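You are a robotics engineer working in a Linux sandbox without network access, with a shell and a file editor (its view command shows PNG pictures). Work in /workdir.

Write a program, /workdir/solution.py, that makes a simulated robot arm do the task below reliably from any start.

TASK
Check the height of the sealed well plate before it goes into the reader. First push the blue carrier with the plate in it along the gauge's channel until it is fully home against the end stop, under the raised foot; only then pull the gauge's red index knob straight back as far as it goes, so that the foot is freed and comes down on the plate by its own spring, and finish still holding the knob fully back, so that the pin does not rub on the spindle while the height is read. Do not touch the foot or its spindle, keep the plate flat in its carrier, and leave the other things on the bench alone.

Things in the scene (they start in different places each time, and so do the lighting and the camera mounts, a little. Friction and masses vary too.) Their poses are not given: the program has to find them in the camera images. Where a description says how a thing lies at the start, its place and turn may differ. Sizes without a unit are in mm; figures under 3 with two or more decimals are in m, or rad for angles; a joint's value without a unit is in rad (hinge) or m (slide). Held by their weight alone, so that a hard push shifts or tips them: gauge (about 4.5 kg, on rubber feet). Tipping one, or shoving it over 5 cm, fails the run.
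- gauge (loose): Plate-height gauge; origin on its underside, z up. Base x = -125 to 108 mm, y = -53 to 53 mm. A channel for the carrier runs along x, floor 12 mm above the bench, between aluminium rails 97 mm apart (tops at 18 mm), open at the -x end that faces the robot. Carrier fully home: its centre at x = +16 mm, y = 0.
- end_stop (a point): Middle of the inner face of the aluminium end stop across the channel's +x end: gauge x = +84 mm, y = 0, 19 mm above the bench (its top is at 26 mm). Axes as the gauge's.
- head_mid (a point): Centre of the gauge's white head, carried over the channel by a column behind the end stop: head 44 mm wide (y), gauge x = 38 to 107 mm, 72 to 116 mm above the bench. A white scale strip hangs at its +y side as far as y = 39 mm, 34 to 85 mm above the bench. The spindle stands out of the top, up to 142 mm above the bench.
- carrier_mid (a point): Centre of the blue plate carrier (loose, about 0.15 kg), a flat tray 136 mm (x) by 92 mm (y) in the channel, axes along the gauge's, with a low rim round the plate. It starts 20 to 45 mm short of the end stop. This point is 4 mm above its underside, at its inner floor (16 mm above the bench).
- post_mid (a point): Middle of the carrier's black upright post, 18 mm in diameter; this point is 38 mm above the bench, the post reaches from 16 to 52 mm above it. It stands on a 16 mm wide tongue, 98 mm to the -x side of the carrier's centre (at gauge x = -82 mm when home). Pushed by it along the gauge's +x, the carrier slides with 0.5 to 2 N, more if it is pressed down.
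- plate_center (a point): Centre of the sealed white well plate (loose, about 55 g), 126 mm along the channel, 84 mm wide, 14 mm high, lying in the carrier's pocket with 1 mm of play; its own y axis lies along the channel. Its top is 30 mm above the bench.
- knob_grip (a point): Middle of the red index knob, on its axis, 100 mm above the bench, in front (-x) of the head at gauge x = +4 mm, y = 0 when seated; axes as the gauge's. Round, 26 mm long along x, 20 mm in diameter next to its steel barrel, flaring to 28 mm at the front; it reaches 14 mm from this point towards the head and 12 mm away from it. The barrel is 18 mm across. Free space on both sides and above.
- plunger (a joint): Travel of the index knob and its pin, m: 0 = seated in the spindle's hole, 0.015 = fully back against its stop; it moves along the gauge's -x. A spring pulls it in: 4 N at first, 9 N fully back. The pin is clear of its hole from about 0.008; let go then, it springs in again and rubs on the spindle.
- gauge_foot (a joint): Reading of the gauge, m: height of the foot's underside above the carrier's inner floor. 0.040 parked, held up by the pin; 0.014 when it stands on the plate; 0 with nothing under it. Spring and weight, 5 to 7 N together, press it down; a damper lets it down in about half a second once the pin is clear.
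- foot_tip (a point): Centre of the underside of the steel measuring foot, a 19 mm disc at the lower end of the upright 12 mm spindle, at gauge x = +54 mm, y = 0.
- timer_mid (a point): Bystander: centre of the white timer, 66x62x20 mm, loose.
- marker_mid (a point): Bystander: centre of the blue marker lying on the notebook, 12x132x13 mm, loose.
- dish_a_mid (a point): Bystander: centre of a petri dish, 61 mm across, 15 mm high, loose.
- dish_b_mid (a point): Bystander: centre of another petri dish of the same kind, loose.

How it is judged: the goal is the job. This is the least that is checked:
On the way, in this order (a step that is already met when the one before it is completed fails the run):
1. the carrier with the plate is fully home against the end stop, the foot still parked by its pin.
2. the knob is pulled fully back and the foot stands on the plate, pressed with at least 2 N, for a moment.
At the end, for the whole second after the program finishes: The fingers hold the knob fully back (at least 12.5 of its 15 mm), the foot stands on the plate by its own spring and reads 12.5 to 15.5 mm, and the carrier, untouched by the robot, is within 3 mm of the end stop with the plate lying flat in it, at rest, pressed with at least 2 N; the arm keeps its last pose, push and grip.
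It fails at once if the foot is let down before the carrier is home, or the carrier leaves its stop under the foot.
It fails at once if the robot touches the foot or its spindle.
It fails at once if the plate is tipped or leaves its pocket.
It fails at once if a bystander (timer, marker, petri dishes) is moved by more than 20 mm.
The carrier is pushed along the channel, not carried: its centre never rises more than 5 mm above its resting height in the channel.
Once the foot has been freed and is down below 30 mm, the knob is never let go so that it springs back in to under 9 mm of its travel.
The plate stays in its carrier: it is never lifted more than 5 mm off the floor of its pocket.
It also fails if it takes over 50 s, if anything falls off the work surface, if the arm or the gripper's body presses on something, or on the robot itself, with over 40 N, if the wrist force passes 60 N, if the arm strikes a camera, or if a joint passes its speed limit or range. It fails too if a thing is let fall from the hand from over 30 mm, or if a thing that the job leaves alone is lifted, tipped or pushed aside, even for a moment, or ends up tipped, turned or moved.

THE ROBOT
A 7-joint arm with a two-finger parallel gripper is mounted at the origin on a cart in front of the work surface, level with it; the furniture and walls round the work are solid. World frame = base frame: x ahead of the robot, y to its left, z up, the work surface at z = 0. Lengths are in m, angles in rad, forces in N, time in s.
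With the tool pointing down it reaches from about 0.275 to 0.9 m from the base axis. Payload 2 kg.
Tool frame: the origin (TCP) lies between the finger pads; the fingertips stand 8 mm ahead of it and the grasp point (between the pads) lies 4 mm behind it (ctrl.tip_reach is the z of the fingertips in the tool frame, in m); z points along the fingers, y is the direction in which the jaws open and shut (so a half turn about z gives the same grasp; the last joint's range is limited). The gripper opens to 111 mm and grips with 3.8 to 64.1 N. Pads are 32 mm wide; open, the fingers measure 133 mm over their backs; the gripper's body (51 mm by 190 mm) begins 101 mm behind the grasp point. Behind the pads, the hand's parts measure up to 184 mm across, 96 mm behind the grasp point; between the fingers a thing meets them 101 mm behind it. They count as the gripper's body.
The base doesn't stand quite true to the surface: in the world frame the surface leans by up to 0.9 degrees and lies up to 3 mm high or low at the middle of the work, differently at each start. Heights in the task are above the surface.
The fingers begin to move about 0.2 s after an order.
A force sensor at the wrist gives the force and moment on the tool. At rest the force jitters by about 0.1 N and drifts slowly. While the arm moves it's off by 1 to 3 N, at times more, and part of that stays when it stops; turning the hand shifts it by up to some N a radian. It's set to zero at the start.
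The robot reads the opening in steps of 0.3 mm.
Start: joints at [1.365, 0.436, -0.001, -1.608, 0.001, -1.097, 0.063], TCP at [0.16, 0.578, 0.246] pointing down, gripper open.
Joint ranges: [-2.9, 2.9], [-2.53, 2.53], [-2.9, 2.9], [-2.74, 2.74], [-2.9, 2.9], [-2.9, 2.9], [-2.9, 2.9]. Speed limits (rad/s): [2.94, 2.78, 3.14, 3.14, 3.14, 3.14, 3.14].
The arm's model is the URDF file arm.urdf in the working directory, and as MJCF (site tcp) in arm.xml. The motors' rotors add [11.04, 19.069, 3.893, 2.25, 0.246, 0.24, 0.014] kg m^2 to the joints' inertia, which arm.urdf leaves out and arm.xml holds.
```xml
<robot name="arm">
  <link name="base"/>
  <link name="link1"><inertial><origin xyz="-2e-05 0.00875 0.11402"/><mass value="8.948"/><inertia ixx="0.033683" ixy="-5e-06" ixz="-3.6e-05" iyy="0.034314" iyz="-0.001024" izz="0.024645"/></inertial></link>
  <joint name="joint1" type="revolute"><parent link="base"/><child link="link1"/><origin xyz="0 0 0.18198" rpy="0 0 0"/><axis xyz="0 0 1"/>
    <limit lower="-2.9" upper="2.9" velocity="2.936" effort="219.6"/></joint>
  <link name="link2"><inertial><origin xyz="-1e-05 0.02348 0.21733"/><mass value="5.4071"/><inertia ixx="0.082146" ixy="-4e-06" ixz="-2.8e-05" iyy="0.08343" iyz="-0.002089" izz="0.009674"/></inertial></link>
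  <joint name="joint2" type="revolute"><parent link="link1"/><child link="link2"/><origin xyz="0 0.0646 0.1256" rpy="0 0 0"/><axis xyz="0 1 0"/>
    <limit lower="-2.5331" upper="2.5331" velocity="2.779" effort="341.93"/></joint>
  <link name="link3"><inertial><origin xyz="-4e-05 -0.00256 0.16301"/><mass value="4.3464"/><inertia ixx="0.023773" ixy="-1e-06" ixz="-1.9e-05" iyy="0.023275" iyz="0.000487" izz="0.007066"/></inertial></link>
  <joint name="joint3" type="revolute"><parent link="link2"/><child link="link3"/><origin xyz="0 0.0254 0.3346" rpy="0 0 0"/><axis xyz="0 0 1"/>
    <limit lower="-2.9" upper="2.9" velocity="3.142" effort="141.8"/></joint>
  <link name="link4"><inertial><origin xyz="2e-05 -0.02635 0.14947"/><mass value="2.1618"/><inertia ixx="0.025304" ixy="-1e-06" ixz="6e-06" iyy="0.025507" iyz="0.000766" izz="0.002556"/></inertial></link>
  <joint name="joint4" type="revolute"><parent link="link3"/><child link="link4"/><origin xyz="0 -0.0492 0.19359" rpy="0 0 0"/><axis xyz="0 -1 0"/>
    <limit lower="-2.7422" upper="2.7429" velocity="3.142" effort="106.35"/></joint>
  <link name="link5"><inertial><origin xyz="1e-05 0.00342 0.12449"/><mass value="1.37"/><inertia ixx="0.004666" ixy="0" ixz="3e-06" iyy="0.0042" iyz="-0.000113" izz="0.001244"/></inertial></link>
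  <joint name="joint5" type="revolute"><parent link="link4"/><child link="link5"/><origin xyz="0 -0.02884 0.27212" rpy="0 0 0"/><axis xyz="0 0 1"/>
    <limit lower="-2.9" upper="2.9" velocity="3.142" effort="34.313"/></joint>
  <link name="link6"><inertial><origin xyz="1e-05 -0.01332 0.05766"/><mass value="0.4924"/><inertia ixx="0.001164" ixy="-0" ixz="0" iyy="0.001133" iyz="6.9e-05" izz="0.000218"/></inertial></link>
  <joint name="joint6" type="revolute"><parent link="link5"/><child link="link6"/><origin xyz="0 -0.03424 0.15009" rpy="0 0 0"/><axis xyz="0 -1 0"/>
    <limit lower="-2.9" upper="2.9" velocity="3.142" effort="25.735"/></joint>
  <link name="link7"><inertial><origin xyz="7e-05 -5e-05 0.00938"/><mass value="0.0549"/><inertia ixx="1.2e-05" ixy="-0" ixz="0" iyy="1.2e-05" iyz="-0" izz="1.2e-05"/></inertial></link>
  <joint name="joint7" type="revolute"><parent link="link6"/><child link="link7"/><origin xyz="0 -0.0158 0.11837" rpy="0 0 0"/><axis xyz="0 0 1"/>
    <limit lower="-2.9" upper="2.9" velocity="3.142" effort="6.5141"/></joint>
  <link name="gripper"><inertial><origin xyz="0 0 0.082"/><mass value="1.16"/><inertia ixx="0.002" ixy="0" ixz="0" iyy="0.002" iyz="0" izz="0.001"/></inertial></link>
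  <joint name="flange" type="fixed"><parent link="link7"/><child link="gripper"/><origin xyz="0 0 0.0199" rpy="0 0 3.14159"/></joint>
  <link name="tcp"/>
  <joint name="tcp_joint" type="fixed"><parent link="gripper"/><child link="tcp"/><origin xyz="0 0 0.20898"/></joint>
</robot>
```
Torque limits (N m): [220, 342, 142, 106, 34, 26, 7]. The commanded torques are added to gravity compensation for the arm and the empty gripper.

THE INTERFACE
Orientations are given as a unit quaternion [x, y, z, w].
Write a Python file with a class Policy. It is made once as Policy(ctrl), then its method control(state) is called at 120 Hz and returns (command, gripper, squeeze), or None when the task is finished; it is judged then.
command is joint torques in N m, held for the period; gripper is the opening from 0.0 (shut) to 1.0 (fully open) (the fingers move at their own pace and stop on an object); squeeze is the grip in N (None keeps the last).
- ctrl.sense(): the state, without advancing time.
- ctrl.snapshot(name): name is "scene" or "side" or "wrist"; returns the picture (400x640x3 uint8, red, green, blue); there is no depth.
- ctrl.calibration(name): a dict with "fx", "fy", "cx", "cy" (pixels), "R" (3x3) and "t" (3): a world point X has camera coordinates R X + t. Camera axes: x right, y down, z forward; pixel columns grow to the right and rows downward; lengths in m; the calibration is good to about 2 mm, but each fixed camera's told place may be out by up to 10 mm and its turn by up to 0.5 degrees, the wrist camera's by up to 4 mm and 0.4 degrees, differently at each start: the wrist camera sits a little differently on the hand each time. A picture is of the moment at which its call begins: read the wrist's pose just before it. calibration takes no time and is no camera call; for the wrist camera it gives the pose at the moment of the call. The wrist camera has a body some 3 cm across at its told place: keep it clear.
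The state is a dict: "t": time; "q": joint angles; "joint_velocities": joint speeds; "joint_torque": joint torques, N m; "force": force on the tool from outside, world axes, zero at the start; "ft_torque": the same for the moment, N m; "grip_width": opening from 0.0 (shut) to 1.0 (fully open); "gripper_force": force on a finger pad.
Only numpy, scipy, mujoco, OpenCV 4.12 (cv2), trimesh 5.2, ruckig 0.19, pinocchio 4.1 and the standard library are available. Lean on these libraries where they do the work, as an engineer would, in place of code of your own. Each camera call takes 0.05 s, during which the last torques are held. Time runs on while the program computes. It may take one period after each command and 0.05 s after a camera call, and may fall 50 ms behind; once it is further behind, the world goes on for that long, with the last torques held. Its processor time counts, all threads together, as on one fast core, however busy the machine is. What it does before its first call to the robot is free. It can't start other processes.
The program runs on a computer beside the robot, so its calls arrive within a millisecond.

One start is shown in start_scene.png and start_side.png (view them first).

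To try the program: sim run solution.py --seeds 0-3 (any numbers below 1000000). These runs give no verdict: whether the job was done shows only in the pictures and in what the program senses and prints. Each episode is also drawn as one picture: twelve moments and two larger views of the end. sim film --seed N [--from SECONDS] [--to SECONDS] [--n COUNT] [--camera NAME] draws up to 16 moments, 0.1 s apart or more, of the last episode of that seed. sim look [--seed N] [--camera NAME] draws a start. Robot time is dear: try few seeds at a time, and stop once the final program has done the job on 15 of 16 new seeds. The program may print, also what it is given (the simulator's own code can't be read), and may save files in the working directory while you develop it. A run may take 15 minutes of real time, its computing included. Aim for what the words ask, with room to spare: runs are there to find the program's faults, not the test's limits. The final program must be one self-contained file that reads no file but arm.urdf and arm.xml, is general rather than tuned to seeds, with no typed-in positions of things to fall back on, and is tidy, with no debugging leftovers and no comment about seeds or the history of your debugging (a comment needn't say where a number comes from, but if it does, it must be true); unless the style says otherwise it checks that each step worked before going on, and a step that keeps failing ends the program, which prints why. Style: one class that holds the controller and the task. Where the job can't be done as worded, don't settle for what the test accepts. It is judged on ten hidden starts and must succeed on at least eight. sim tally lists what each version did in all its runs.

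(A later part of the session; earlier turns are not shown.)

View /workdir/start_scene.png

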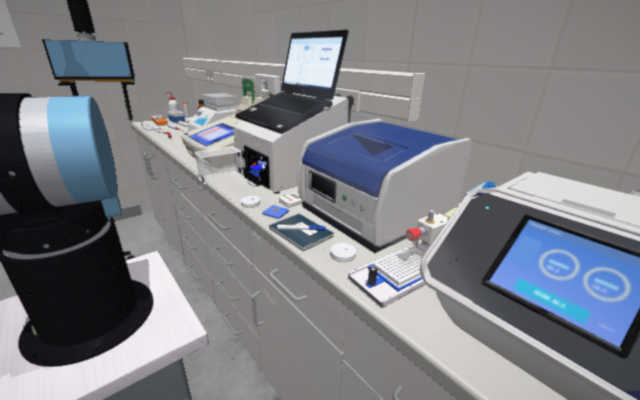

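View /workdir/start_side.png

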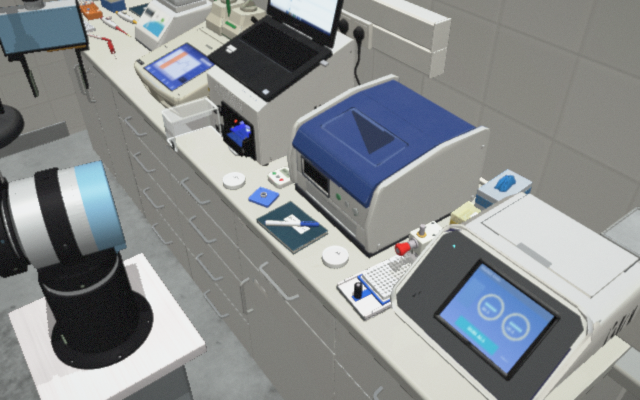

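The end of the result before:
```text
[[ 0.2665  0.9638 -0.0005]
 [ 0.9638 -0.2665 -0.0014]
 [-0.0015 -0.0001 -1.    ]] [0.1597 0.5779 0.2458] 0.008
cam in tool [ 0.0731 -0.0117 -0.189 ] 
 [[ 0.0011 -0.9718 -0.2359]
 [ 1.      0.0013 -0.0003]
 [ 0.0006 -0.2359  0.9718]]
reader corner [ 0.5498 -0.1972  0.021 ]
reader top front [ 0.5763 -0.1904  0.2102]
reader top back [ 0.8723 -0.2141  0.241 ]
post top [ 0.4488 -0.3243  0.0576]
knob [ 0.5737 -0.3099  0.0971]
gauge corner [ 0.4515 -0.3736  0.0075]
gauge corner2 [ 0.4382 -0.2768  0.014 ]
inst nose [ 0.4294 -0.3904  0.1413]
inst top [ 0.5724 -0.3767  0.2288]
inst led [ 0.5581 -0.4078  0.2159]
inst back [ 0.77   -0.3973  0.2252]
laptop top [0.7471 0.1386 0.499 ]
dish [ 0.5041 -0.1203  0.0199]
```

```bash
cd /workdir; cat > explore.py <<'E'
import numpy as np, cv2, pickle, time, mujoco
from scipy.spatial.transform import Rotation as Rot, Slerp
DT=1/120
def hand(yaw,pitch,roll=0):
    return (Rot.from_euler('z',yaw)*Rot.from_euler('x',roll)*Rot.from_euler('y',-pitch)).as_matrix()@np.diag([1.,-1,-1])
class Policy:
    def __init__(s, ctrl):
        s.c=ctrl
        s.m=mujoco.MjModel.from_xml_path('arm.xml'); s.m.opt.gravity[:]=0; s.d=mujoco.MjData(s.m)
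        s.task=None; s.I=np.zeros(7); s.grip=1.; s.log=[]; s.views=[]
    def fk(s,q):
        s.d.qpos[:]=q; mujoco.mj_kinematics(s.m,s.d); mujoco.mj_comPos(s.m,s.d)
        J=np.zeros((6,7)); mujoco.mj_jacSite(s.m,s.d,J[:3],J[3:],0)
        return s.d.site_xpos[0].copy(), s.d.site_xmat[0].reshape(3,3).copy(), J
    def ik(s,p,R,q,n=60):
        q=q.copy()
        for _ in range(n):
            pc,Rc,J=s.fk(q); e=np.r_[p-pc,Rot.from_matrix(R@Rc.T).as_rotvec()]
            dq=J.T@np.linalg.solve(J@J.T+1e-5*np.eye(6),e); q+=dq*min(1,.3/(np.abs(dq).max()+1e-9))
        return q
    def movej(s,q1,T):
        q0=s.qd.copy(); t0=s.st['t']
        while True:
            u=min(1,(s.st['t']-t0)/T)
            s.qd=q0+(q1-q0)*(10*u**3-15*u**4+6*u**5); s.vd=(q1-q0)*(30*u**2-60*u**3+30*u**4)/T; s.ad=(q1-q0)*(60*u-180*u**2+120*u**3)/T**2
            yield
            if u>=1: break
    def wait(s,T):
        t0=s.st['t']
        while s.st['t']<t0+T: yield
    def look(s,names=('wrist',)):
        for n in names:
            st=s.c.sense(); k=s.c.calibration(n); s.views.append((n,k,s.c.snapshot(n),st['q']))
            s.st=s.c.sense()
            yield from s.wait(.05)
    def run(s):
        yield from s.look(('scene','side'))
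        q=s.ik(np.array([.12,.42,.36]),hand(1.3,0),s.qd); yield from s.movej(q,1.2)
        q=q.copy(); q[0]=-.7
        for i,(p,y,pt) in enumerate([((.40,-.29,.33),0,.25),((.52,-.29,.33),0,.15),((.46,-.20,.33),0,.25),((.46,-.39,.33),0,.25),((.36,-.29,.22),0,.7),((.34,-.22,.20),-.3,.8),((.34,-.36,.24),.3,.8)]):
            q=s.ik(np.array(p),hand(y,pt),q); print(q.round(2))
            yield from s.movej(q,2.5 if i==0 else 1.2)
            yield from s.wait(.3)
            print('err',(s.fk(s.st['q'])[0]-p).round(4),(s.qd-s.st['q']).round(4),s.st['force'].round(2),s.I.round(2))
            yield from s.look()
        s.grip=0
        yield from s.wait(1.5)
        yield from s.look(('wrist','scene','side'))
        pickle.dump((s.views,s.log),open('dev/ex_%d.pkl'%(time.time()*10),'wb'))
    def control(s, st):
        s.st=st
        if s.task is None:
            s.qd=st['q'].copy(); s.vd=np.zeros(7); s.ad=np.zeros(7); s.task=s.run()
        try: next(s.task)
        except StopIteration: return None
        q,v=s.st['q'],s.st['joint_velocities']
        s.d.qpos[:]=q; s.d.qvel[:]=v; mujoco.mj_forward(s.m,s.d)
        M=np.zeros((7,7)); mujoco.mj_fullM(s.m,s.d,M) if False else None
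        w=30.; e=s.qd-q
        s.I+=e*DT*w*w*5
        a=s.ad+w*w*e+1.7*w*(s.vd-v)+s.I
        tau=np.zeros(7); mujoco.mj_mulM(s.m,s.d,tau,a); tau+=s.d.qfrc_bias
        s.log.append(np.r_[s.st['t'],q,s.qd,v,tau,s.st['force'],s.st['grip_width']])
        return tau,s.grip,20.
E
sim run explore.py --seeds 0; ls dev pics
```

```text
seed 0: ran (17.12 s)
  peaks (forces smoothed over 0.04 s; joint_speed as a share of its limit): {'wrist_N': 1.22, 'joint_speed': 0.59}
  printed:
    [-0.68  0.07  0.02 -1.89  0.18 -0.99 -0.74]
    err [ 0. -0.  0.] [ 0.0001  0.     -0.      0.     -0.0001 -0.      0.0011] [ 0.61 -0.47  0.23] [-0.27 -0.27  0.47 -0.56  1.51  1.41 -5.26]
    [-0.6   0.27  0.14 -1.64  0.03 -1.1  -0.47]
    err [-0. -0. -0.] [-0.     -0.     -0.     -0.0001  0.0001  0.0001 -0.0019] [ 0.42 -0.69  0.  ] [ 0.23  0.25  0.5   0.53 -1.89 -1.41  4.87]
    [-0.52  0.04  0.13 -1.92  0.11 -0.95 -0.45]
    err [-0.  0. -0.] [-0.      0.     -0.      0.0001 -0.     -0.0001 -0.0002] [ 0.55 -0.59  0.12] [ 0.25 -0.27 -0.54 -0.53  1.74  1.44  5.81]
    [-0.76  0.27  0.03 -1.64  0.18 -1.05 -0.81]
    err [-0.  0. -0.] [ 0.     -0.      0.     -0.     -0.0001  0.0001  0.0025] [ 0.5  -0.41  0.22] [-0.23  0.26 -0.51  0.6   1.9  -1.29 -4.48]
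    [-1.08  0.14 -0.02 -2.27  1.11 -0.7  -1.97]
    err [ 0. -0.  0.] [ 0.      0.     -0.      0.0001 -0.0005 -0.0001  0.008 ] [ 0.65 -0.67  0.57] [-0.23 -0.25 -0.49 -0.51  1.86  1.15 -0.57]
    [-1.05  0.04 -0.03 -2.6   1.78 -0.55 -2.42]
    err [-0. -0. -0.] [-0.      0.      0.      0.0001 -0.0003 -0.      0.0032] [ 0.68 -0.87  0.42] [ 0.27 -0.23 -0.5  -0.44  1.91  1.2  -4.02]
    [-1.27  0.34 -0.04 -2.01  0.96 -1.09 -2.21]
    err [-0.0001  0.     -0.    ] [ 0.     -0.      0.     -0.0001  0.0004  0.0002 -0.0016] [ 0.47 -0.18  0.42] [-0.19  0.26 -0.47  0.55 -1.44 -1.45  4.99]
seed 0 drawn, picture: /workdir/pics/film_3_0.png
1 run
dev:
a.py
ex_17992141653.pkl
m.png
scene.png
side.png
start_17992140795.pkl
start_17992140796.pkl

pics:
film_3_0.png
look_1.png
look_10.png
look_2.png
look_3.png
look_4.png
look_5.png
look_6.png
look_7.png
look_8.png
look_9.png
```

```bash
cd /workdir; python -c "
import cv2,numpy as np,pickle,glob
V,L=pickle.load(open(sorted(glob.glob('dev/ex_*'))[-1],'rb'))
ims=[v[2][:,:,::-1] for v in V[2:11]]
cv2.imwrite('dev/m.png',np.vstack([np.hstack(ims[i*3:i*3+3]) for i in range(3)]))
for i,im in enumerate(ims): cv2.imwrite(f'dev/w{i}.png',cv2.resize(im,None,fx=2.5,fy=2.5,interpolation=cv2.INTER_CUBIC))"
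```

View /workdir/dev/m.png

View /workdir/pics/film_3_0.png

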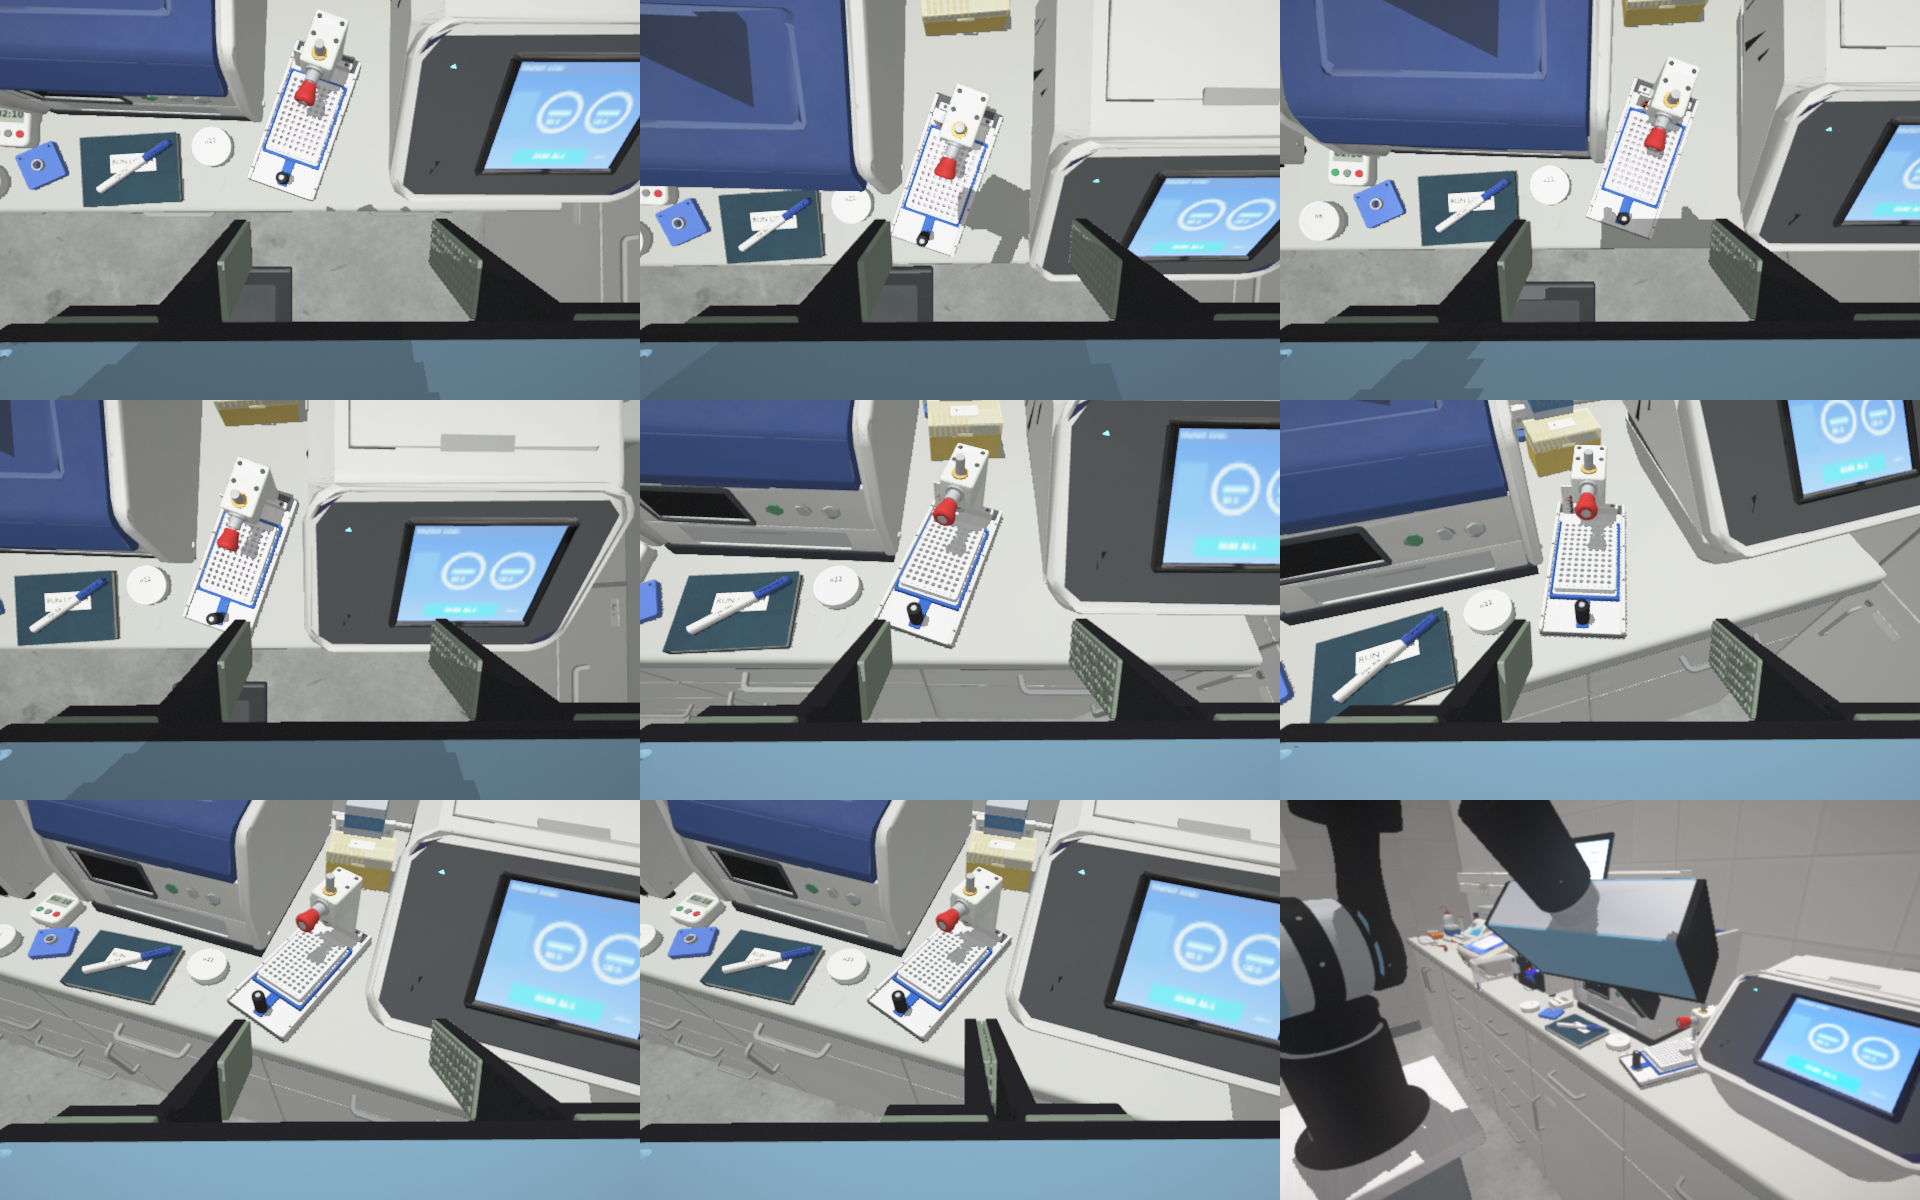

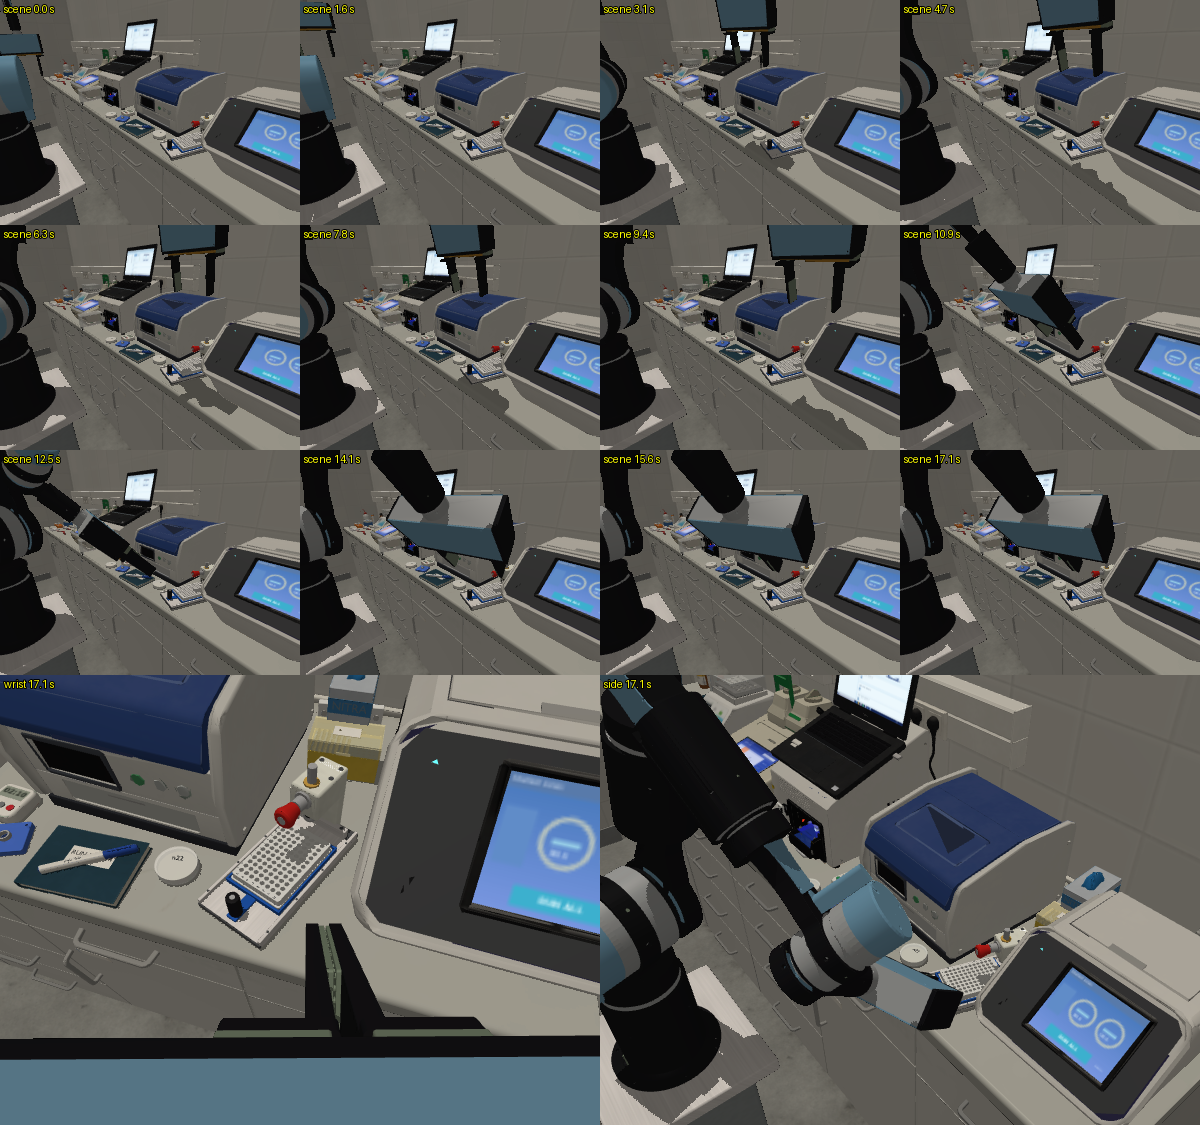

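View /workdir/dev/w0.png

View /workdir/dev/w1.png

View /workdir/dev/w3.png

View /workdir/dev/w2.png

View /workdir/dev/w7.png

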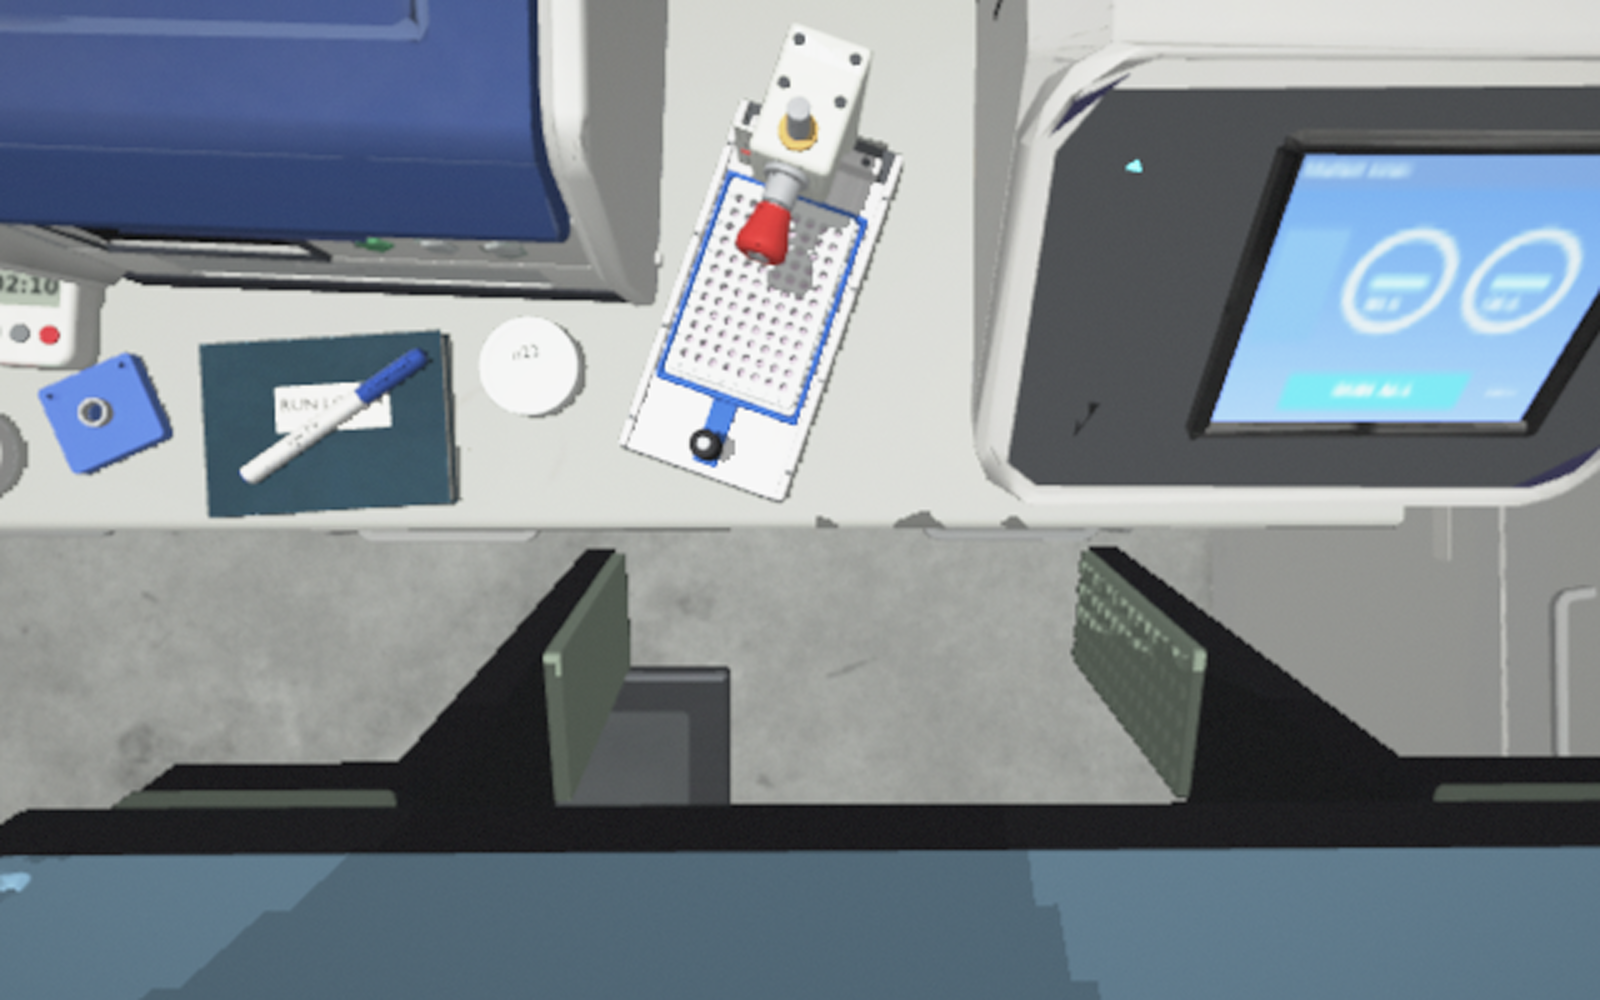

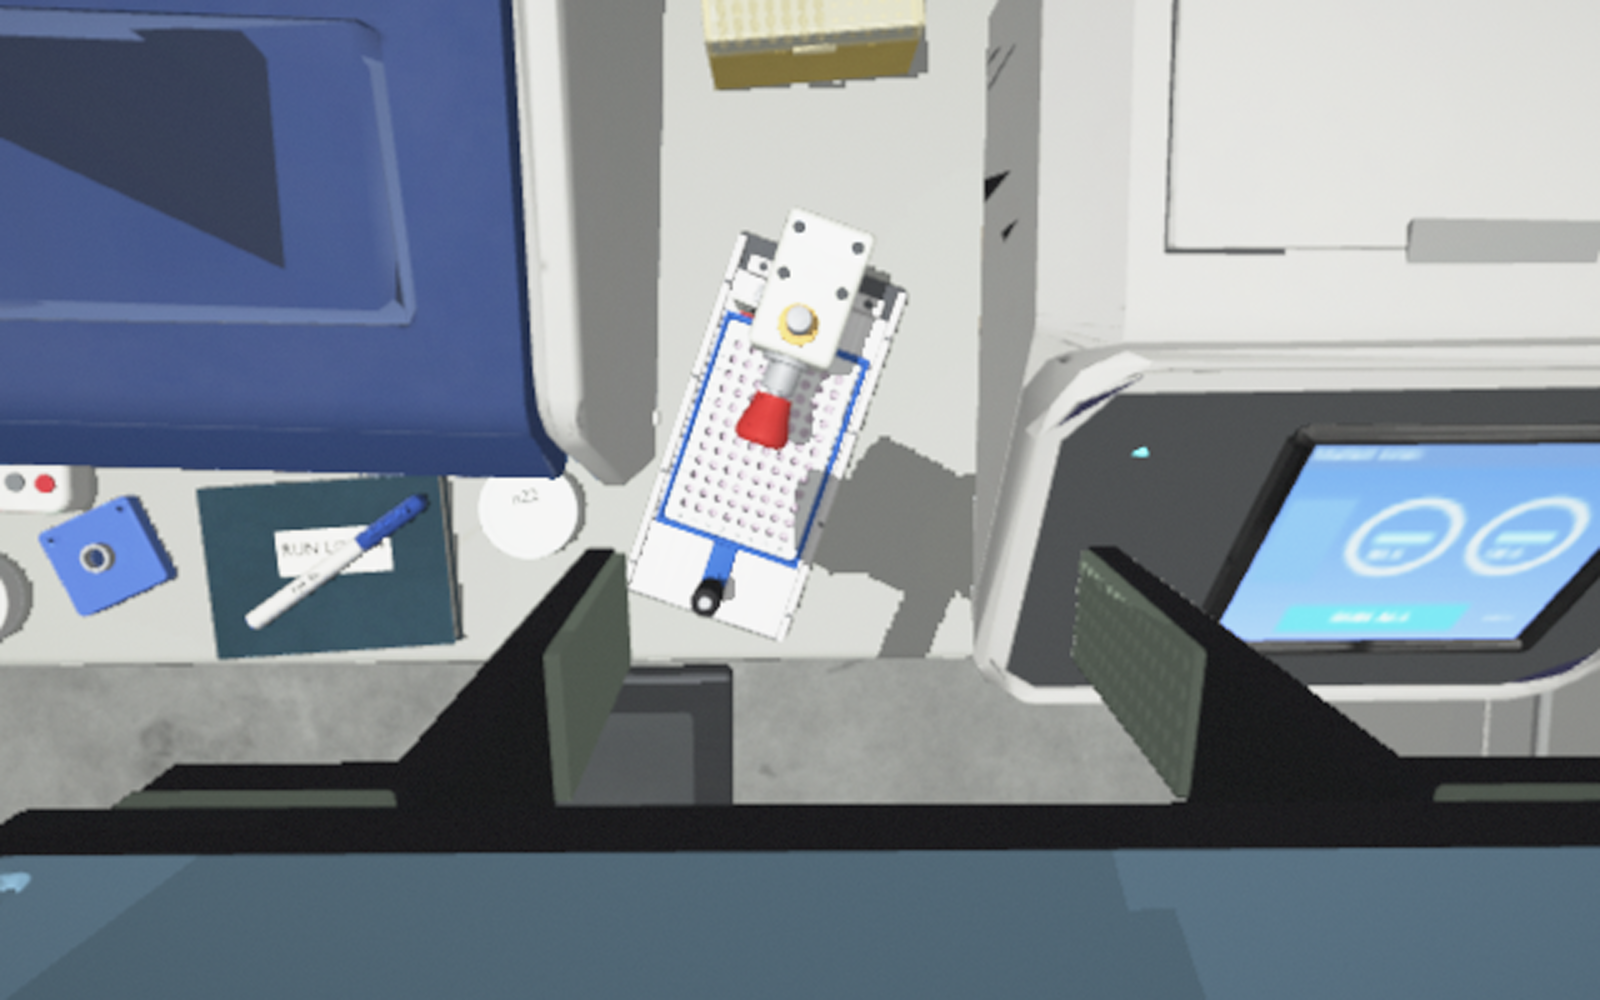

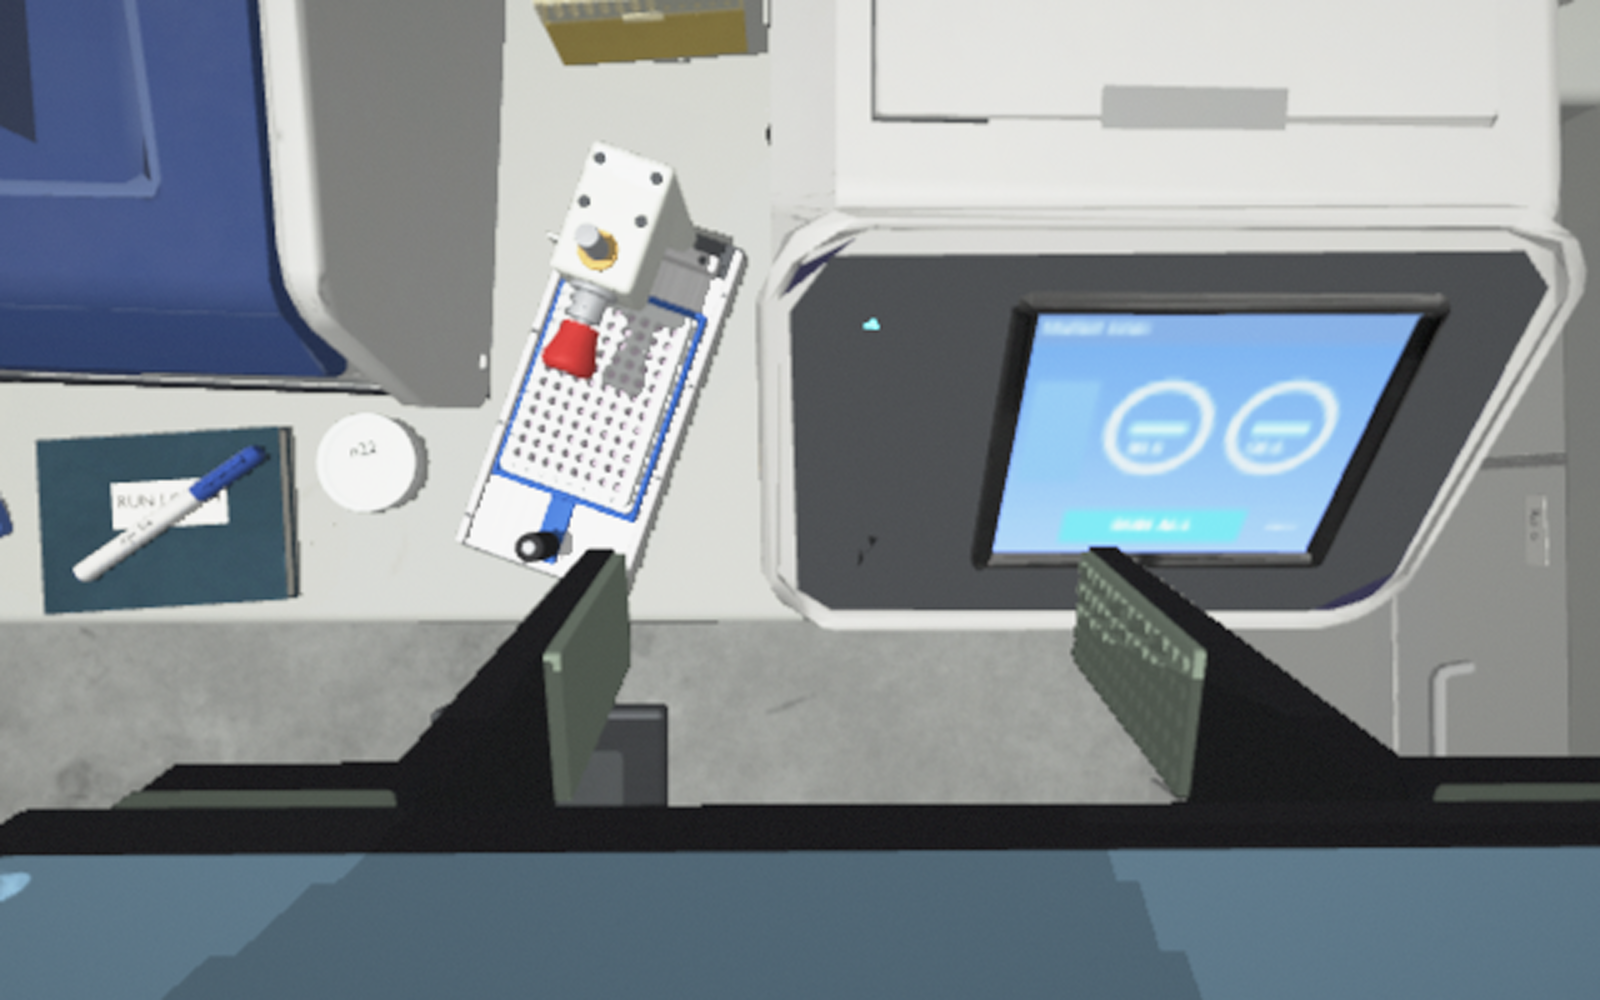

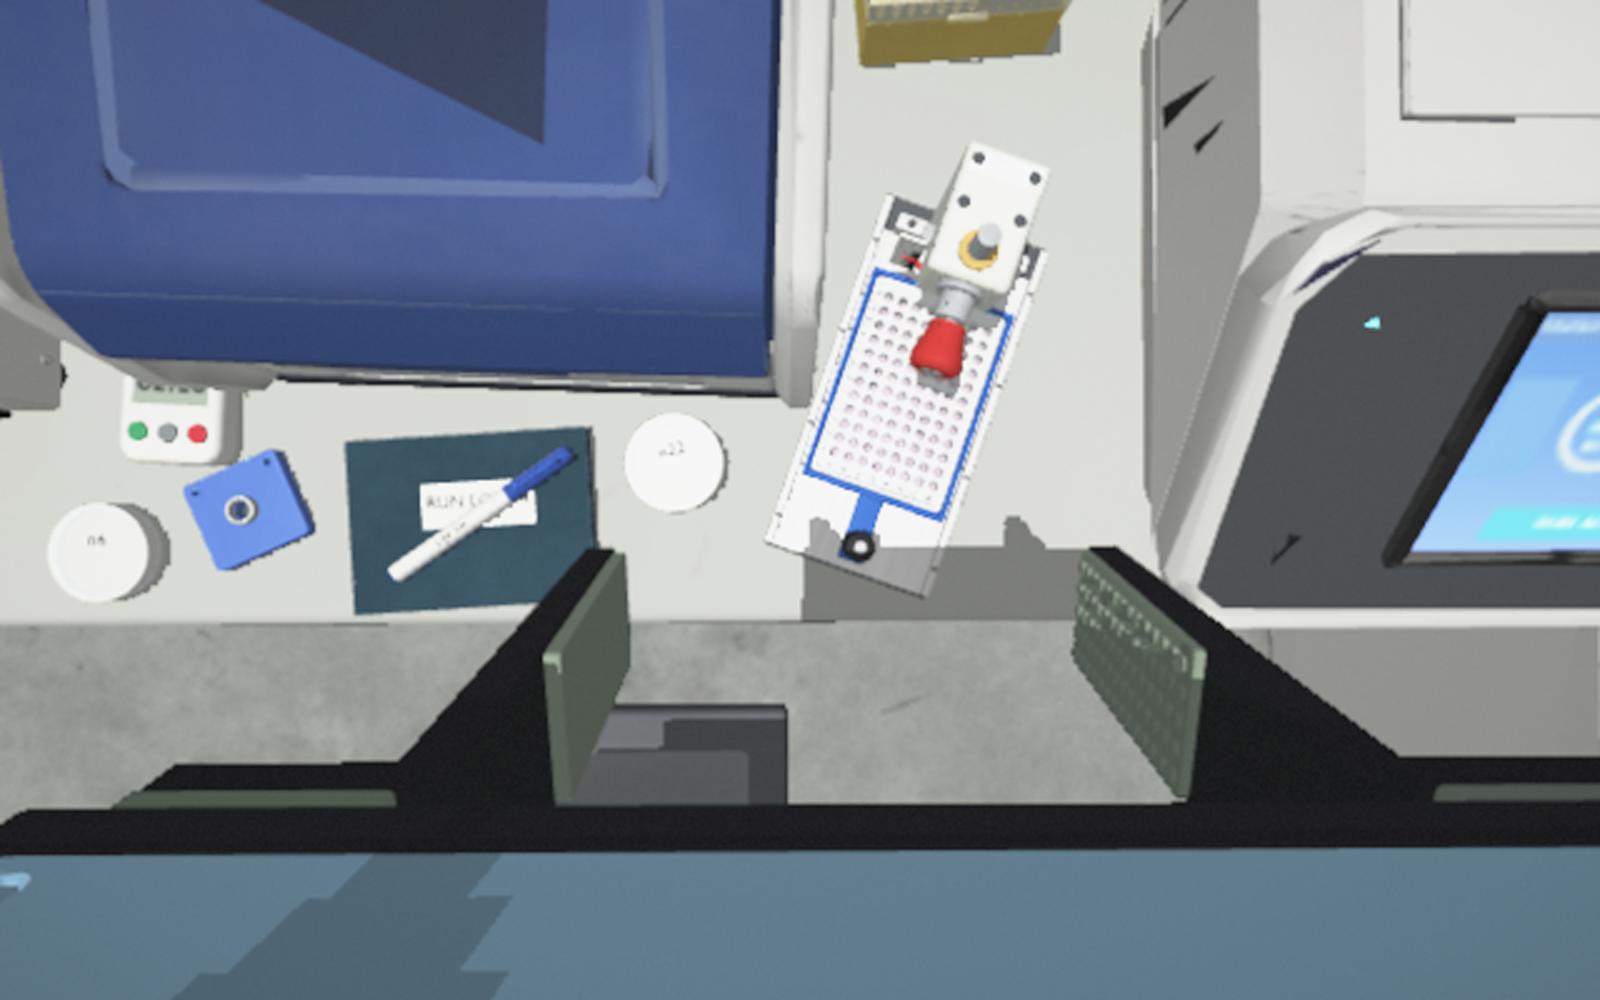

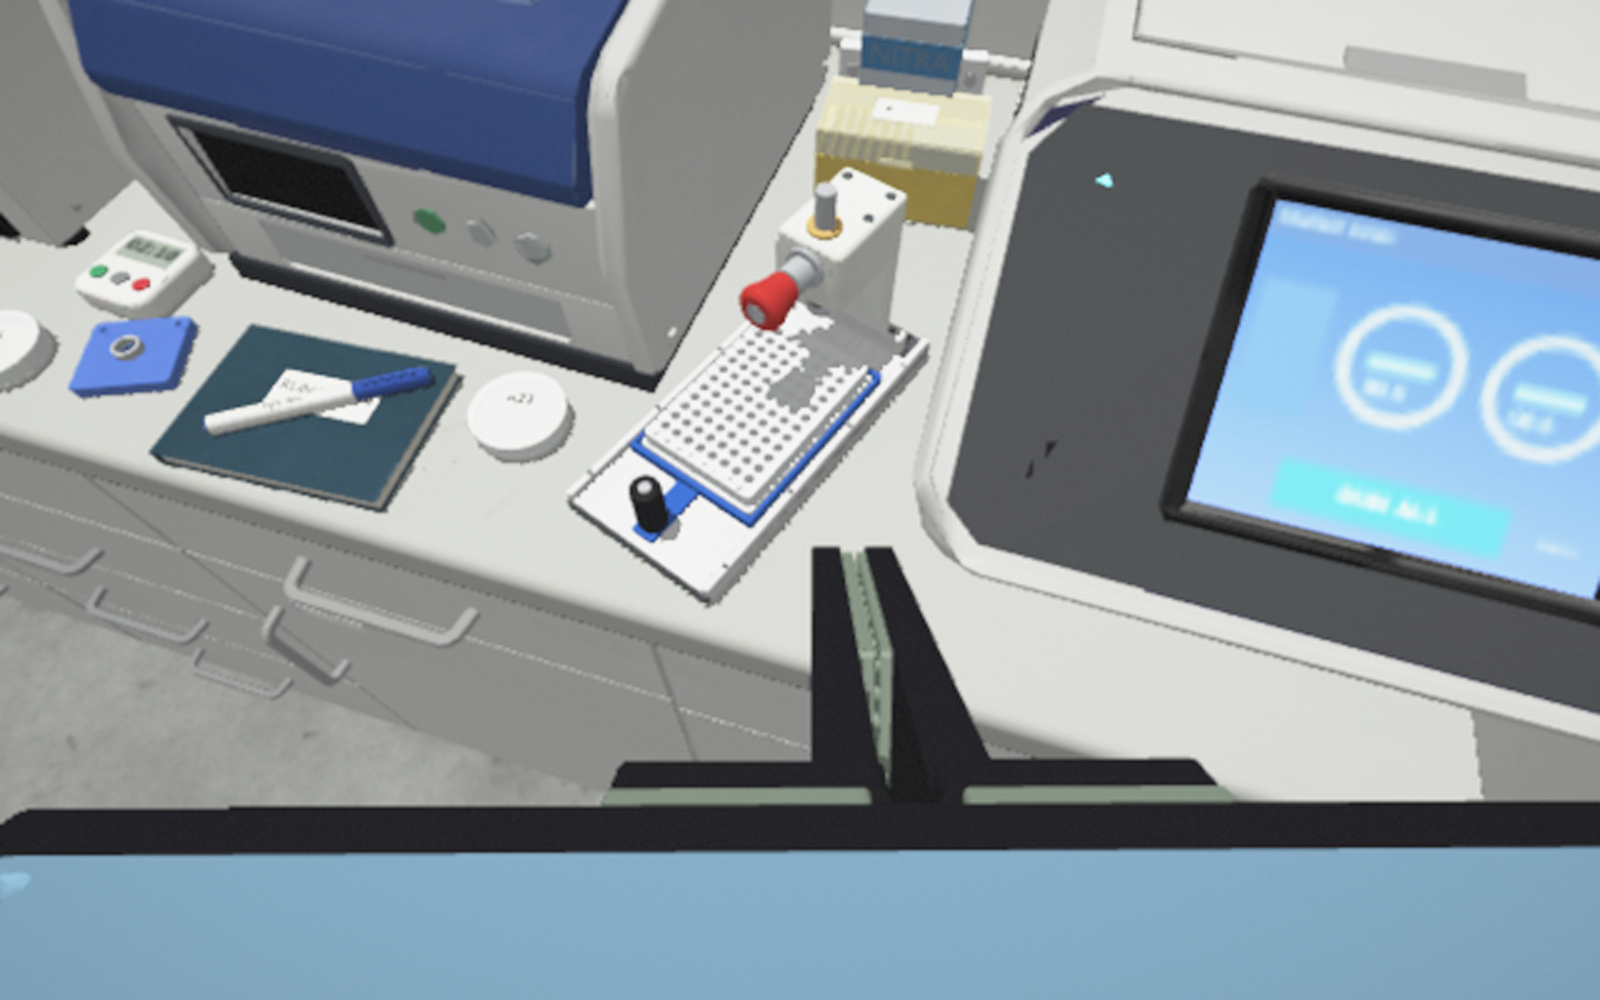

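```bash
cd /workdir; cat > dev/b.py <<'E'
import pickle,glob,numpy as np,cv2
np.set_printoptions(precision=4,suppress=True)
V,L=pickle.load(open(sorted(glob.glob('dev/ex_*'))[0],'rb'))
W=V[2:]
def ray(k,u,v):
    o=-k['R'].T@k['t'];r=k['R'].T@np.array([(u-k['cx'])/k['fx'],(v-k['cy'])/k['fy'],1]);return o,r/np.linalg.norm(r)
def tri(obs):
    A=0;B=0;rs=[]
    for i,uv in obs.items():
        o,r=ray(W[i][1],(uv[0]+.5)/2.5-.5,(uv[1]+.5)/2.5-.5);P=np.eye(3)-np.outer(r,r);A=A+P;B=B+P@o;rs.append((o,P))
    X=np.linalg.solve(A,B);return X,round(max(np.linalg.norm(P@(X-o)) for o,P in rs),4)
for n,o in dict(
 led={0:(1134,166),1:(1141,452),3:(872,324),2:(1373,323),7:(1104,180)},
 panel_tl={0:(1056,153),1:(1062,440),3:(790,312),2:(1297,312),7:(1029,152)},
 panel_tl2={0:(1110,90),1:(1120,394),3:(833,256),2:(1360,256),7:(1100,107)},
 panel_bl={0:(1008,462),1:(1007,668),3:(797,587),2:(1198,585),7:(948,500)},
 panel_bl2={0:(1037,485),1:(1035,686),3:(825,608),2:(1225,606),7:(976,543)},
 lid_corner={1:(1168,250),3:(874,119),2:(1403,117),7:(1137,38)},
 shoulder={0:(1027,75),1:(1036,325),3:(772,215),2:(1260,208)},
 vent={1:(986,190),3:(769,135),2:(1166,118)},
 reader_blue={0:(567,240),1:(562,476),3:(343,374),2:(768,375),7:(585,205)},
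 reader_topfront={0:(570,160),1:(565,425),3:(312,300),2:(795,300),7:(608,70)},
 reader_foot={0:(650,302),3:(485,405),2:(808,405),7:(657,372)},
 reader_win={1:(412,322),3:(156,194),2:(664,194)},
 post={0:(704,443),1:(705,602),3:(529,546),2:(860,546),7:(646,487)},
 spindle={0:(798,107),1:(799,318),3:(586,236),2:(989,235),7:(826,190)},
 knob={0:(765,232),1:(765,420),3:(571,349),2:(938,347),7:(768,299)},
 screw1={0:(798,39),1:(799,227),3:(599,158),2:(979,158),7:(847,175)},
 screw2={0:(855,59),1:(858,247),3:(656,178),2:(1035,178),7:(891,195)},
 screw3={0:(783,82),1:(783,273),3:(584,201),2:(964,201)},
 screw4={0:(840,102),1:(842,293),3:(641,221),2:(1020,221),7:(868,218)},
 carrier_l={0:(658,376),1:(659,520),3:(495,474),2:(805,473)},
 carrier_r={0:(797,424),1:(797,568),3:(637,522),2:(943,521)},
).items(): print(n,*tri(o))
L=np.array(L);print(np.unique(np.diff(L[:,0]).round(4),return_counts=True))
print(L[-220::12,[0,-1]])
E
python dev/b.py
```

```text
led [ 0.5521 -0.4059  0.2166] 0.0005
panel_tl [ 0.556  -0.3753  0.2196] 0.0007
panel_tl2 [ 0.5737 -0.3926  0.2307] 0.0045
panel_bl [ 0.4444 -0.3786  0.1347] 0.0008
panel_bl2 [ 0.4333 -0.3939  0.1279] 0.0024
lid_corner [ 0.6224 -0.4055  0.234 ] 0.0007
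shoulder [ 0.5986 -0.3693  0.2023] 0.0038
vent [ 0.6672 -0.3646  0.1316] 0.0053
reader_blue [ 0.5409 -0.175   0.1595] 0.0028
reader_topfront [ 0.561  -0.1901  0.2134] 0.0051
reader_foot [ 0.5421 -0.1935  0.041 ] 0.003
reader_win [ 0.5991 -0.138   0.2215] 0.0006
post [ 0.4588 -0.2242  0.0515] 0.0018
spindle [ 0.6105 -0.2783  0.1396] 0.001
knob [ 0.5642 -0.2608  0.1001] 0.001
screw1 [ 0.6569 -0.2784  0.1157] 0.0007
screw2 [ 0.6472 -0.3069  0.1154] 0.0006
screw3 [ 0.6346 -0.2707  0.1174] 0.0005
screw4 [ 0.6256 -0.2993  0.1147] 0.0005
carrier_l [ 0.502  -0.1922  0.0199] 0.0009
carrier_r [ 0.4724 -0.2779  0.0159] 0.001
(array([0.0083, 0.0084, 0.0583, 0.0584]), array([1210,  604,    7,    4]))
[[13.7833  0.9992]
 [13.8833  0.9992]
 [14.0333  0.9992]
 [14.1333  0.9992]
 [14.2333  0.9709]
 [14.3333  0.7588]
 [14.4333  0.5043]
 [14.5333  0.2427]
 [14.6333  0.0401]
 [14.7333  0.0047]
 [14.8333  0.0047]
 [14.9333  0.0047]
 [15.0333  0.0047]
 [15.1333  0.0047]
 [15.2333  0.0047]
 [15.3333  0.0047]
 [15.4333  0.0047]
 [15.5833  0.0047]
 [15.7833  0.0047]]
```

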